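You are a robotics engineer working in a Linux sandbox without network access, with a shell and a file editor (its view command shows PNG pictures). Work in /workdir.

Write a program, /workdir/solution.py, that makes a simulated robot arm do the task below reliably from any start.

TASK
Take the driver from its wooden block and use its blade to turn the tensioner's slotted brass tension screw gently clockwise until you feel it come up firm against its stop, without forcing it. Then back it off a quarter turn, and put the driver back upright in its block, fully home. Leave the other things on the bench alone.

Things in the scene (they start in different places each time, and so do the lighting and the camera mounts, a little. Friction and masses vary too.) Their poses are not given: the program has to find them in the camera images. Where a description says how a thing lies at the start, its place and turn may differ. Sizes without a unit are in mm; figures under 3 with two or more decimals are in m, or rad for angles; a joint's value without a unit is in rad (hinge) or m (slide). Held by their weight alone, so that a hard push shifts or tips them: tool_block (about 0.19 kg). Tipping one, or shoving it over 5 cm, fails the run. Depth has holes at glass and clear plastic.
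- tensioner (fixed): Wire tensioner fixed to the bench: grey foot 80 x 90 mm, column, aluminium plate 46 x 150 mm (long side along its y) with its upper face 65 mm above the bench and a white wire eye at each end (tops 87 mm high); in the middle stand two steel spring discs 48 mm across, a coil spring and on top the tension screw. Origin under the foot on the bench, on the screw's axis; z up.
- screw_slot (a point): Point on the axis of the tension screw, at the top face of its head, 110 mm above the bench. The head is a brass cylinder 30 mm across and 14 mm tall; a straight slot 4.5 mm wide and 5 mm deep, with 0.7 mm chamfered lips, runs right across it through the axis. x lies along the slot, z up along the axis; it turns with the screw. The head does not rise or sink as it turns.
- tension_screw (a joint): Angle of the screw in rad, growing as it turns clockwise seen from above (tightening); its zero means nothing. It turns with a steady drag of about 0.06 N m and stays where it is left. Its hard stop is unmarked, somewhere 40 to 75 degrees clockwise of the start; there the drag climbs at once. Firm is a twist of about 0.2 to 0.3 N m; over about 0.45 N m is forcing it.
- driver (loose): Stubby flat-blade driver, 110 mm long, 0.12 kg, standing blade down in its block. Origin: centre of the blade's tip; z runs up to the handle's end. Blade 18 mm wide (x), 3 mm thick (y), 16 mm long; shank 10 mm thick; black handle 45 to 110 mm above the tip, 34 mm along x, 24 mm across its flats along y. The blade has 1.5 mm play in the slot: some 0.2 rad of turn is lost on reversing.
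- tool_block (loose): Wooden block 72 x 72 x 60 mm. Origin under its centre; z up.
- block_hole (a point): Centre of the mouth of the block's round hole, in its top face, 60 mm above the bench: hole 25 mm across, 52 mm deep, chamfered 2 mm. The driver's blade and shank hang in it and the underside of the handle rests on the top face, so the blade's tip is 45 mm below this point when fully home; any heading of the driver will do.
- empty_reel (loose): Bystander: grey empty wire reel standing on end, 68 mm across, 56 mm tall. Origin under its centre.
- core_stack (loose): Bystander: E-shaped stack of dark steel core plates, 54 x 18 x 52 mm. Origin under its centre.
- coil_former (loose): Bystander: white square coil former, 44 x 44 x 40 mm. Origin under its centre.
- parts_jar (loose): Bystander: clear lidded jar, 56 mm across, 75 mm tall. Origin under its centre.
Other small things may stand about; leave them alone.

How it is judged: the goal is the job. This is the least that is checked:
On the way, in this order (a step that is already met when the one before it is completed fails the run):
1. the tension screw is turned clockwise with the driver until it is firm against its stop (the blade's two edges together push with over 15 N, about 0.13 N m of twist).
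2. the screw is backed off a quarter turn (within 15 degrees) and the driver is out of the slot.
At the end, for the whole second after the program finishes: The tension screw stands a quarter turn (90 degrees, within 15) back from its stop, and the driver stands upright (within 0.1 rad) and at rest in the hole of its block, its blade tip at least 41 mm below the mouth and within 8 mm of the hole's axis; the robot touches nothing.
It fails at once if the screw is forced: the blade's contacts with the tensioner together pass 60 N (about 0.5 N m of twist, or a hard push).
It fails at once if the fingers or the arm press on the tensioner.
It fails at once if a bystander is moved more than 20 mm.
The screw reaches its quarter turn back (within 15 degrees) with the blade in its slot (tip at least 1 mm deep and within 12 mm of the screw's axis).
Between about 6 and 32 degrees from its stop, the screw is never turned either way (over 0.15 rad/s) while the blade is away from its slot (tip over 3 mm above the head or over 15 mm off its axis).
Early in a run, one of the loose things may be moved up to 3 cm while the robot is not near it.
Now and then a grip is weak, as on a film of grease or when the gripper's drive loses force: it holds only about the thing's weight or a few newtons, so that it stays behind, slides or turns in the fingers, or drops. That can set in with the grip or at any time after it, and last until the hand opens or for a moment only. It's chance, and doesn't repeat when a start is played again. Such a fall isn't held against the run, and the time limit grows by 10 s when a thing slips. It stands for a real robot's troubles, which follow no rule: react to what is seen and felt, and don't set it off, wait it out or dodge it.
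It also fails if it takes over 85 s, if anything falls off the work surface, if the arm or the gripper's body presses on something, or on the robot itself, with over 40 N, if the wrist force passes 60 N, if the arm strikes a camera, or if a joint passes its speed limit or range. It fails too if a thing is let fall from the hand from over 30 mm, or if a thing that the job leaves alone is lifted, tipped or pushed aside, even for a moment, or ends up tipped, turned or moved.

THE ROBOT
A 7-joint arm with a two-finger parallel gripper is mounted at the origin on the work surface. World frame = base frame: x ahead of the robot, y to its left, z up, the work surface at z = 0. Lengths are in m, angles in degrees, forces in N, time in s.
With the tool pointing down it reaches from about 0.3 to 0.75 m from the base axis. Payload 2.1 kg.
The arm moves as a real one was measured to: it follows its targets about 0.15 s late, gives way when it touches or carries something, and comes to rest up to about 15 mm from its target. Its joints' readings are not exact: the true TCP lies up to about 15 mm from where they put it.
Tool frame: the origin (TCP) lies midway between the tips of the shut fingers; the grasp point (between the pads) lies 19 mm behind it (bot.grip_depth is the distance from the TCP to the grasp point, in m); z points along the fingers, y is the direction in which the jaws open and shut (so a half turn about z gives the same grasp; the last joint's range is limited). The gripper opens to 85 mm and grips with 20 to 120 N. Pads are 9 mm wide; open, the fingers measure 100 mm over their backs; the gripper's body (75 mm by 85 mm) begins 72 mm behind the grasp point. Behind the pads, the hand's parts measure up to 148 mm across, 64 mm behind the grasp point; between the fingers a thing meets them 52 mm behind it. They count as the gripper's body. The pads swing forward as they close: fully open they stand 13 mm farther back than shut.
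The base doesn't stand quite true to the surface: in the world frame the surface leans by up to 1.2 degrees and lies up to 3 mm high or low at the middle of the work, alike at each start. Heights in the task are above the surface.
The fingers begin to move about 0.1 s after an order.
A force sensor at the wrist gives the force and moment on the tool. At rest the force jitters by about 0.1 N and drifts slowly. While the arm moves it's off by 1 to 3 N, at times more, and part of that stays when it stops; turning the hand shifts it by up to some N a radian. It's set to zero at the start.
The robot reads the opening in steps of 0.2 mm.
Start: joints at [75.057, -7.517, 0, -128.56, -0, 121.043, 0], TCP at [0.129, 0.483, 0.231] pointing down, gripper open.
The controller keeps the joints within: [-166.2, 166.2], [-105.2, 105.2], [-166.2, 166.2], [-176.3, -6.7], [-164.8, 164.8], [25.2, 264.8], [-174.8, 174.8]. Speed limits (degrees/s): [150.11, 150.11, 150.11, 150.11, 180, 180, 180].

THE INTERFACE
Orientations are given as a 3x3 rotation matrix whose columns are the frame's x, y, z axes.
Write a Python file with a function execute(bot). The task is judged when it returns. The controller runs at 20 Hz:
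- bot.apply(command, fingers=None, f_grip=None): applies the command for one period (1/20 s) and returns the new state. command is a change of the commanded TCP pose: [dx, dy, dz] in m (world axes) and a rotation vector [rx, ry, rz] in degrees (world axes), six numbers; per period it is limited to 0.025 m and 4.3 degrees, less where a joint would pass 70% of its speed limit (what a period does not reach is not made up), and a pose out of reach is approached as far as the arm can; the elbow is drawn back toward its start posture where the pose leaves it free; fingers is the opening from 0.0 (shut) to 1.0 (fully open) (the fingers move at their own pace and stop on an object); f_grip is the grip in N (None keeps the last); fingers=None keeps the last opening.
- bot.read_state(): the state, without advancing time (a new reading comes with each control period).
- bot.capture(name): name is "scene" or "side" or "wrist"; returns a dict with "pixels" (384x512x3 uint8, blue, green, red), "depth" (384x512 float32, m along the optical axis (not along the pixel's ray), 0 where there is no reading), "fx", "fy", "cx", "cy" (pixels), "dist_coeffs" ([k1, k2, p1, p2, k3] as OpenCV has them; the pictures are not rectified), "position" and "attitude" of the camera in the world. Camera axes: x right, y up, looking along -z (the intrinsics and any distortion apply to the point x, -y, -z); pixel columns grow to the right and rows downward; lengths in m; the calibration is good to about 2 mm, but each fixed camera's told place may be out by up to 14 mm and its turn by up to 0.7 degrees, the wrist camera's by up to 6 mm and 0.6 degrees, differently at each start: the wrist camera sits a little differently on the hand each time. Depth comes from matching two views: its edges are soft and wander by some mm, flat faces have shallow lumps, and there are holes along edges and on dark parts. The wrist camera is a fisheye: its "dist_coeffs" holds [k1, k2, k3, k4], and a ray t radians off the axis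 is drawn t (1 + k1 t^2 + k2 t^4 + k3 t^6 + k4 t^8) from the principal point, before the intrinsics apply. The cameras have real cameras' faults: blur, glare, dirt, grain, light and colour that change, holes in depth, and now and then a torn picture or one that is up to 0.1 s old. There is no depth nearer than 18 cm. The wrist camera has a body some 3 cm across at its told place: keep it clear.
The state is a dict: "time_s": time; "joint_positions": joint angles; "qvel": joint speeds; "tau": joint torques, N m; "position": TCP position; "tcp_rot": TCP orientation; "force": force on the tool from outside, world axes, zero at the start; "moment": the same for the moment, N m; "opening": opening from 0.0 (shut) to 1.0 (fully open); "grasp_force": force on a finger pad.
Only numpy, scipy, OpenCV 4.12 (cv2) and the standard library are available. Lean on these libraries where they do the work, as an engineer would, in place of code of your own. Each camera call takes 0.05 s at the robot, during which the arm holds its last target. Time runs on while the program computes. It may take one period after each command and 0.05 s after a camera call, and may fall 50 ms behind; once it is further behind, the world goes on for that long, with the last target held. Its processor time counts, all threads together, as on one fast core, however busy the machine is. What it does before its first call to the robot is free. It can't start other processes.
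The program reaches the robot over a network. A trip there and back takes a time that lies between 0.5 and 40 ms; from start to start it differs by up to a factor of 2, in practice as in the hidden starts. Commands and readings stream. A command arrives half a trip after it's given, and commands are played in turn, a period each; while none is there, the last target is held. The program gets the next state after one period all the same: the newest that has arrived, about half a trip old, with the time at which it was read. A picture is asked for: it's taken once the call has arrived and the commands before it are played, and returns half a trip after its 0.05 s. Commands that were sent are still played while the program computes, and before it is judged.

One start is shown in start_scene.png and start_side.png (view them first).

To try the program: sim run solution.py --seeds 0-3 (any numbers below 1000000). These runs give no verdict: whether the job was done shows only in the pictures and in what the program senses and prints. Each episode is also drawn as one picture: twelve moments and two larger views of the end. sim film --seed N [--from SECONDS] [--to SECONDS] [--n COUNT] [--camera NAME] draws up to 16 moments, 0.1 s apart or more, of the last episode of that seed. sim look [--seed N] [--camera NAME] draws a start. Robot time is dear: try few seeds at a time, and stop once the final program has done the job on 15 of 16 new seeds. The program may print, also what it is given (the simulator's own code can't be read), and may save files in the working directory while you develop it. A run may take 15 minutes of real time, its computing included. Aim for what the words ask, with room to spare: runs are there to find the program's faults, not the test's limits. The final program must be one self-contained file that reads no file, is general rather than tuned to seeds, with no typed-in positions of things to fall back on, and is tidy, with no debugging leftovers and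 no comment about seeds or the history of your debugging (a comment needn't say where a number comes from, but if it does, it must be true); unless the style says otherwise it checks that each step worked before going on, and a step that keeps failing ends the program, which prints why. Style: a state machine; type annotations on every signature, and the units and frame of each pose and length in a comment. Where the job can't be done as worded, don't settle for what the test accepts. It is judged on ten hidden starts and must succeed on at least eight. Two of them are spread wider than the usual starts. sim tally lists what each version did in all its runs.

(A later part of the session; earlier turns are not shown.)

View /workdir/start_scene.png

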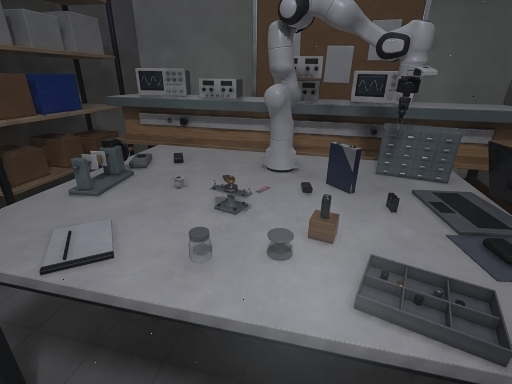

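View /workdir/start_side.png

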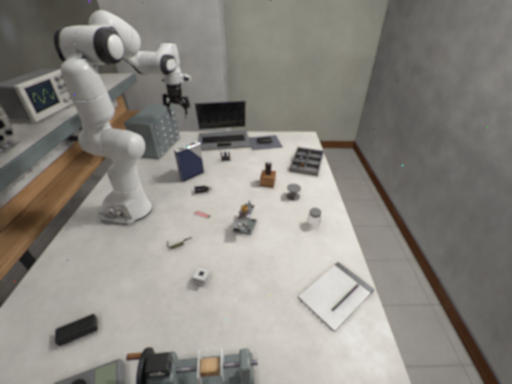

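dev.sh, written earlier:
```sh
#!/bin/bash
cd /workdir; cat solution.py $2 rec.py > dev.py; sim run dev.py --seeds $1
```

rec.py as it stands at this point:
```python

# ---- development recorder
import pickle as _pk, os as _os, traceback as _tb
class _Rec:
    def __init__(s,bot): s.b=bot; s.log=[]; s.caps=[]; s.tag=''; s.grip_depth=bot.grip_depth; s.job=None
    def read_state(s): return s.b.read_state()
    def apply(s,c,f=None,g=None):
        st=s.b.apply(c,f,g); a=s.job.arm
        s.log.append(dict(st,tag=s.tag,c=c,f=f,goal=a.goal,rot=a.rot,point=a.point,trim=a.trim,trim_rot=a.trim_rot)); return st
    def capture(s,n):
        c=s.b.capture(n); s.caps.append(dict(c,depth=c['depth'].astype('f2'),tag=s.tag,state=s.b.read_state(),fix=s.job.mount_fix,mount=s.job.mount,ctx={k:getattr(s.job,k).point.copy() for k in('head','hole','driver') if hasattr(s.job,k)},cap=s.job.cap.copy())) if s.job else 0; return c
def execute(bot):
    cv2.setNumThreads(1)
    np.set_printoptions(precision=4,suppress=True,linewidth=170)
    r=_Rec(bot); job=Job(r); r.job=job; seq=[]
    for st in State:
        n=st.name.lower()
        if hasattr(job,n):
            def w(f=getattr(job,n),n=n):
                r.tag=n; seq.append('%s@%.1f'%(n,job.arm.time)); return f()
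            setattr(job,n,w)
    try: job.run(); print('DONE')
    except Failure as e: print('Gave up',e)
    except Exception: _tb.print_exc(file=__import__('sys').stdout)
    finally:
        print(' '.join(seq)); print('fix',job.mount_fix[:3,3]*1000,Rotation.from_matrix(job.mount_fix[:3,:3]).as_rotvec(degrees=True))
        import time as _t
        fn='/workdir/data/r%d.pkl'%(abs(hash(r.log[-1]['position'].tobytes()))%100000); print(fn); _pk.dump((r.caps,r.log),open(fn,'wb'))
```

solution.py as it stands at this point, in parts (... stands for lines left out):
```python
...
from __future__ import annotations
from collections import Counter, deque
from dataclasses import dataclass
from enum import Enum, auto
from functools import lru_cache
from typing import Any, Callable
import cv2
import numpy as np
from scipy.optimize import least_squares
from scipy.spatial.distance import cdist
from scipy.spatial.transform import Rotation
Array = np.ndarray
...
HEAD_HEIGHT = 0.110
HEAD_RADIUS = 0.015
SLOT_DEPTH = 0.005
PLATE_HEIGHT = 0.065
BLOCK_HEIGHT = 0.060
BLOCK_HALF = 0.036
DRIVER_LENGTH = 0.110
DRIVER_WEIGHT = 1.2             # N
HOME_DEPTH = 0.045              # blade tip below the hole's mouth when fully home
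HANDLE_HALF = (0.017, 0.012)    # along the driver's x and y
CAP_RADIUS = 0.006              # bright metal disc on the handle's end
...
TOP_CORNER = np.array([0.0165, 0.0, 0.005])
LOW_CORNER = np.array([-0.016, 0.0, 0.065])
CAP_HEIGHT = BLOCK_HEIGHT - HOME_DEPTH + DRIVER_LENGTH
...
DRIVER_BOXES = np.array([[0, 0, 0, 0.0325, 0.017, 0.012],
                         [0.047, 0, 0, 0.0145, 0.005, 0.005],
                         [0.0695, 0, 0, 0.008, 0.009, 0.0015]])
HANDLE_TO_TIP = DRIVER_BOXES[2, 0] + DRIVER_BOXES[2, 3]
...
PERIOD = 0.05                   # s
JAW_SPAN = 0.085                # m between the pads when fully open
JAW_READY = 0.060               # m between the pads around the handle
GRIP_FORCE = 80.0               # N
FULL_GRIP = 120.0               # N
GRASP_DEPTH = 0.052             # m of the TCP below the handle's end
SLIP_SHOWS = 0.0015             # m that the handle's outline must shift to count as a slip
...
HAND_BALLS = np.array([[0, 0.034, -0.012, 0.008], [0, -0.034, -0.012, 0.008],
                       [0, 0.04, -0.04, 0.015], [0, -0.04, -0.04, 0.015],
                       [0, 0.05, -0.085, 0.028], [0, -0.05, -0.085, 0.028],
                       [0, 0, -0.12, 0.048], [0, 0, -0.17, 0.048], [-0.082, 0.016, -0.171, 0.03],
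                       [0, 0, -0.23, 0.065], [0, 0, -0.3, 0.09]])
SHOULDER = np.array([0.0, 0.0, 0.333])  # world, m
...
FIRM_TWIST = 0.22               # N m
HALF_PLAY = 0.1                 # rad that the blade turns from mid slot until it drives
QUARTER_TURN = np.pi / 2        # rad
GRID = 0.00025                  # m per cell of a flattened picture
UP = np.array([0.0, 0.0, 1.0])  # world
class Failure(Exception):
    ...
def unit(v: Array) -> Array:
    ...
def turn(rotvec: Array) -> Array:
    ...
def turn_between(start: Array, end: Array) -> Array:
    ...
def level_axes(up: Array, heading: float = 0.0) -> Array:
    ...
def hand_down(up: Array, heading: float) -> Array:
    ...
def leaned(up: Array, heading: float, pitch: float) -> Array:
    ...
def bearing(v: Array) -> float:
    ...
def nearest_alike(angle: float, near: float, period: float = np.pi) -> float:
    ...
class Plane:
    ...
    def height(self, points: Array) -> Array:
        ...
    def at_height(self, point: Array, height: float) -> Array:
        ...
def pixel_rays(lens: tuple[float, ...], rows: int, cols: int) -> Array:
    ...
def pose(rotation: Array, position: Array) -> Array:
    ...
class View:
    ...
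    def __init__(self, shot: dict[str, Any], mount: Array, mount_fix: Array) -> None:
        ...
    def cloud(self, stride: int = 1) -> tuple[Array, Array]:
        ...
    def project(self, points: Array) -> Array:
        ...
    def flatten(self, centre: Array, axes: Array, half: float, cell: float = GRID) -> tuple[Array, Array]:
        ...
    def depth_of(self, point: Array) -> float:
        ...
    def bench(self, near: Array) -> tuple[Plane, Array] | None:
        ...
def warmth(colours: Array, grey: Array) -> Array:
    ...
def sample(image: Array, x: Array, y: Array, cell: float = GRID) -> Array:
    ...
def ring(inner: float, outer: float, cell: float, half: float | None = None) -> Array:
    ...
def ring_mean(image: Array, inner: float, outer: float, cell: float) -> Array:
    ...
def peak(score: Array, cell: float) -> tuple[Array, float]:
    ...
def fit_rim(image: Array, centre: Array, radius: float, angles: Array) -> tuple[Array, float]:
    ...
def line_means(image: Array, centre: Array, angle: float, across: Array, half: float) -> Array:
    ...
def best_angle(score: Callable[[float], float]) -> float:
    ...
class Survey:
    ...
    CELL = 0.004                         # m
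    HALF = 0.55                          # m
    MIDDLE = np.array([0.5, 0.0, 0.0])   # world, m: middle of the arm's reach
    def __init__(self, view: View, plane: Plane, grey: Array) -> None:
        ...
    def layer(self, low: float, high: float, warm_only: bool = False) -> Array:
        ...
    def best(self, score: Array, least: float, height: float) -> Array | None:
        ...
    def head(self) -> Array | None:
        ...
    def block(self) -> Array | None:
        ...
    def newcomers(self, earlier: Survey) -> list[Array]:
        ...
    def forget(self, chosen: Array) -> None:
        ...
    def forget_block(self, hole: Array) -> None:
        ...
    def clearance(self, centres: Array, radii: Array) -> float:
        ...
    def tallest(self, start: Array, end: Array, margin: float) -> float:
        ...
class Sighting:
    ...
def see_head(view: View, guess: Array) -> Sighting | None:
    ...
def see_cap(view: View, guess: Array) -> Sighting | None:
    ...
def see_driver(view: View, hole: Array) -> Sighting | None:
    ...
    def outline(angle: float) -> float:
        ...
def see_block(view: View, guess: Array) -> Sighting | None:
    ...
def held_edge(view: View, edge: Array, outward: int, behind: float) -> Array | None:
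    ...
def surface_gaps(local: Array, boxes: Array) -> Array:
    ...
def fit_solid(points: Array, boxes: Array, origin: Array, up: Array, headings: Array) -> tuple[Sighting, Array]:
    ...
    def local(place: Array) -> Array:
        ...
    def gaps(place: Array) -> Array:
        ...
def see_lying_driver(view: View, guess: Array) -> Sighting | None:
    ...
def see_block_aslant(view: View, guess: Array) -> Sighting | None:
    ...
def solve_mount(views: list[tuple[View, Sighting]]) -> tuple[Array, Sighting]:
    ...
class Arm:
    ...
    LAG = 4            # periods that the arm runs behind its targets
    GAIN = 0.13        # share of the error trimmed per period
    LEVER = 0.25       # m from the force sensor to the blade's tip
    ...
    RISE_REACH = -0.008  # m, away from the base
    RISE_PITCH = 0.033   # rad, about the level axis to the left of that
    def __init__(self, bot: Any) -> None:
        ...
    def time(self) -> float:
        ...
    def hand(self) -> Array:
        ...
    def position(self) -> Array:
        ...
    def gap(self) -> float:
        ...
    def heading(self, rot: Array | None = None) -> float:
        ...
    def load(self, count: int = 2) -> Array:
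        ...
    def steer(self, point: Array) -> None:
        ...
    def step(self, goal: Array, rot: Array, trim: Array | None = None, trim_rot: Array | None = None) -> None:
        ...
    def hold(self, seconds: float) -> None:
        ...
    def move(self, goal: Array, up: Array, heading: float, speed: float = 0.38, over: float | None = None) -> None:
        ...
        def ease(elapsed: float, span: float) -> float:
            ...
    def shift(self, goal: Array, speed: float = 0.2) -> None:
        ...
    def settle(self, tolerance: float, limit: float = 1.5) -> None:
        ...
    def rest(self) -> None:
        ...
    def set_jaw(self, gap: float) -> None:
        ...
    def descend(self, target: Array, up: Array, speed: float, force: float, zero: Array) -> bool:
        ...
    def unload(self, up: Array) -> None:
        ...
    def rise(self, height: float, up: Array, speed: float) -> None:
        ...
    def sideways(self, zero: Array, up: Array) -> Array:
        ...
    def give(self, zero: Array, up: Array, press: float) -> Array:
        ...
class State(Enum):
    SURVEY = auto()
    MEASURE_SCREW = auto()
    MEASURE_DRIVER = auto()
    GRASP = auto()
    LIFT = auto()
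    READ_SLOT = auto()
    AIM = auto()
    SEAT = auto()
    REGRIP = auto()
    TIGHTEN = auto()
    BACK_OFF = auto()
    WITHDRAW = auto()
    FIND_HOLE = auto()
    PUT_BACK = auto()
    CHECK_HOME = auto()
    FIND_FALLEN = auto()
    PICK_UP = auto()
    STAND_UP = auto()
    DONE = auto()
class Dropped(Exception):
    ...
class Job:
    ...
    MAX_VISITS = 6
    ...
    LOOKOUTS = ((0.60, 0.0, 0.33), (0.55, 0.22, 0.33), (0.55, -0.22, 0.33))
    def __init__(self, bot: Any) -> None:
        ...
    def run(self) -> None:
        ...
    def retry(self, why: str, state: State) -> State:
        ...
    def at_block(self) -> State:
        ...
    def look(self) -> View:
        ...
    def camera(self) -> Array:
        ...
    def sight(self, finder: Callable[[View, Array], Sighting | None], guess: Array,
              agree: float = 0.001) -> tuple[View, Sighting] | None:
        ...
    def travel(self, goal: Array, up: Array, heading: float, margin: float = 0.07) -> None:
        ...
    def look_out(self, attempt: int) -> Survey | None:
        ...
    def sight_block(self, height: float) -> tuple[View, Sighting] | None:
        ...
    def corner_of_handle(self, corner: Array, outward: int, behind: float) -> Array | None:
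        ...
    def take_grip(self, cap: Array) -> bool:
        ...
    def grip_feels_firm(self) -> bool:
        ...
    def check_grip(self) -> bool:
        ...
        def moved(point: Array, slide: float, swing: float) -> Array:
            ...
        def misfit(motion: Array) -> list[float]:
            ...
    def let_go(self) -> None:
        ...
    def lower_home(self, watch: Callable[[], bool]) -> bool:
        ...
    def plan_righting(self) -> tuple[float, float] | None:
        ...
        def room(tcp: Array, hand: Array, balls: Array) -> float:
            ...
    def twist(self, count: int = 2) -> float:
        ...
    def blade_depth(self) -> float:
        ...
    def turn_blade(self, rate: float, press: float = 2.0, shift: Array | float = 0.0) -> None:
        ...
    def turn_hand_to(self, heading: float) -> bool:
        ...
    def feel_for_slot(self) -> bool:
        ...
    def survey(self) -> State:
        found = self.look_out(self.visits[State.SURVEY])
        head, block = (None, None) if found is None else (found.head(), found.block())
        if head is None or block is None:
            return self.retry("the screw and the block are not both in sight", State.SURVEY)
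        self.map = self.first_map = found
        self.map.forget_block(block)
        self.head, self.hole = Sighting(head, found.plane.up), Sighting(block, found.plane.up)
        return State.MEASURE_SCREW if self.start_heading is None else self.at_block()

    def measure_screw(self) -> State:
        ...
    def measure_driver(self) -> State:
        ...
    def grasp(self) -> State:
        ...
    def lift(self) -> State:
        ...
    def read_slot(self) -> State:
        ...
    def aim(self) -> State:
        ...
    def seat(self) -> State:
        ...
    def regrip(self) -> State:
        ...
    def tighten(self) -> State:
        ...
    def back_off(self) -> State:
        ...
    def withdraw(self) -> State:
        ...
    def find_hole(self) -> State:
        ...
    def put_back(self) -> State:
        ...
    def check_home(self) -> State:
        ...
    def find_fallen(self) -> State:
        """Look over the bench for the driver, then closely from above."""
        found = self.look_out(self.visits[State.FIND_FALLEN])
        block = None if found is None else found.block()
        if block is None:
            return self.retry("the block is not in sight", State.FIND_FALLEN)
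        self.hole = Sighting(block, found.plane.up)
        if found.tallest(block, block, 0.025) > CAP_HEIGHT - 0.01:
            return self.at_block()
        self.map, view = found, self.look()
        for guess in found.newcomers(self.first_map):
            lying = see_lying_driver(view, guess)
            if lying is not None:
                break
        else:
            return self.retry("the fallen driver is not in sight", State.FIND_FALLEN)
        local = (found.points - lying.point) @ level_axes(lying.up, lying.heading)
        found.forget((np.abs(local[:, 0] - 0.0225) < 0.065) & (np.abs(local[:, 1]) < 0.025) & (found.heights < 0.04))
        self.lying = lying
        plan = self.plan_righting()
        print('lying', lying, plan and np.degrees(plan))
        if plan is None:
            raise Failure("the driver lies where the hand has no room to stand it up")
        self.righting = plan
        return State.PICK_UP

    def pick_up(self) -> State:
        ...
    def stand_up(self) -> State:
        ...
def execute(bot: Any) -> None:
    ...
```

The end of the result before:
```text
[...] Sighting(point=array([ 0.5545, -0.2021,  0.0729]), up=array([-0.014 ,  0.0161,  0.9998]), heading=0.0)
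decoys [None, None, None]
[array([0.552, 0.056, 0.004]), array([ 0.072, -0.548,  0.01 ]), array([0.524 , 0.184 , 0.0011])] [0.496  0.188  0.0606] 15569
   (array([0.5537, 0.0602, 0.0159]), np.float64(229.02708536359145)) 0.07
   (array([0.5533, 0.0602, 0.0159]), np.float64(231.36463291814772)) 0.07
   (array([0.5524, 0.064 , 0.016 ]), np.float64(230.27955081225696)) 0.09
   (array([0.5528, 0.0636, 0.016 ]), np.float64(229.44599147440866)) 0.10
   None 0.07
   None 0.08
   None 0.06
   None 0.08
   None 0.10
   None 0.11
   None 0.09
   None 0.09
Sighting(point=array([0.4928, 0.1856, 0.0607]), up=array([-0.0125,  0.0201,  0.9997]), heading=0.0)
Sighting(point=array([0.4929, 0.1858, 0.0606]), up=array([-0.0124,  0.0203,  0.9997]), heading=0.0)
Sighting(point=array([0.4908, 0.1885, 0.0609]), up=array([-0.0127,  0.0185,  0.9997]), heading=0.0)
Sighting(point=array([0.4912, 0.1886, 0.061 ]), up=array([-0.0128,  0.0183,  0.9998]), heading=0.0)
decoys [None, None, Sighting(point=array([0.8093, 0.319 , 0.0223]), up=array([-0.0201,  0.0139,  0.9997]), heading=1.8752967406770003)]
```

```bash
cd /workdir; python3 - <<'E'
exec(open('ed.py').read())
rep("""        self.head, self.hole = Sighting(head, found.plane.up), Sighting(block, found.plane.up)
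        return State.MEASURE_SCREW if self.start_heading is None else self.at_block()
""","""        self.hole = Sighting(block, found.plane.up)
        if self.start_heading is not None:
            return self.at_block()
        self.head = Sighting(head, found.plane.up)
        return State.MEASURE_SCREW
""")
save()
r=open('rec.py').read()
r=r.replace("        st=s.b.apply(c,f,g); a=s.job.arm\n","""        if 'FAULT' in globals():
            tag,visit,delay,n,ff,gg=FAULT
            if not hasattr(s,'k'): s.k=-1; s.over=False
            if s.k>=0 or (s.tag==tag and s.job.visits[State[tag.upper()]]==visit): s.k+=1
            if s.k>=delay and f>0: s.over=True
            if delay<=s.k<delay+n and not s.over:
                if s.k==delay: print('[fault at %.1f]'%s.job.arm.time)
                f=f if ff is None else ff/85; g=g if gg is None else gg
        st=s.b.apply(c,f,g); a=s.job.arm
""")
open('rec.py','w').write(r)
E
echo "FAULT=('read_slot',1,28,8,40,None)" > f.py; ./dev.sh 10-11 f.py
```

```text
seed 10: ran (25.57 s, 0.75 s of it while the program computed)
  peaks (forces smoothed over 0.04 s; joint_speed as a share of its limit): {'wrist_N': 4.52, 'joint_speed': 0.44}
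  printed:
    shift [0.091  1.8082 0.2905]
    grip [ -0.4761  -0.     -51.5082] [1.1934 0.     0.    ] 0.022057201405152223 78.27837652239396
    check -0.1 78; check 0.1 78; [fault at 19.2]
    21.7 s: the driver has left the hand; going to FIND_FALLEN
    lying Sighting(point=array([0.5476, 0.0778, 0.0176]), up=array([-0.0136,  0.0197,  0.9997]), heading=4.5140778595994595) None
    Gave up the driver lies where the hand has no room to stand it up
    survey@0.0 measure_screw@3.4 measure_driver@8.2 grasp@11.6 lift@16.2 read_slot@17.8 find_fallen@21.7
    fix [-2.9238 -4.8642 -0.0024] [0.2851 0.0006 0.    ]
    /workdir/data/r59429.pkl
seed 11: ran (25.47 s, 0.84 s of it while the program computed)
  peaks (forces smoothed over 0.04 s; joint_speed as a share of its limit): {'wrist_N': 4.21, 'joint_speed': 0.44}
  printed:
    shift [0.8737 0.779  0.4077]
    grip [ -1.2831  -0.     -52.1152] [0.9925 0.     0.    ] 0.022057201405152223 78.26833802075271
    check -0.0 78; check 0.0 78; [fault at 18.9]
    21.3 s: the driver has left the hand; going to FIND_FALLEN
    lying Sighting(point=array([0.4669, 0.2121, 0.0074]), up=array([-0.0133,  0.0196,  0.9997]), heading=4.538039453055021) None
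    Gave up the driver lies where the hand has no room to stand it up
    survey@0.0 measure_screw@3.3 measure_driver@8.5 grasp@11.9 lift@15.9 read_slot@17.5 find_fallen@21.3
    fix [-4.8371  0.9524  0.0362] [-0.4965 -0.103   0.    ]
    /workdir/data/r55747.pkl
seed 10 drawn, picture: /workdir/pics/film_18_10.png
seed 11 drawn, picture: /workdir/pics/film_18_11.png
2 run
```

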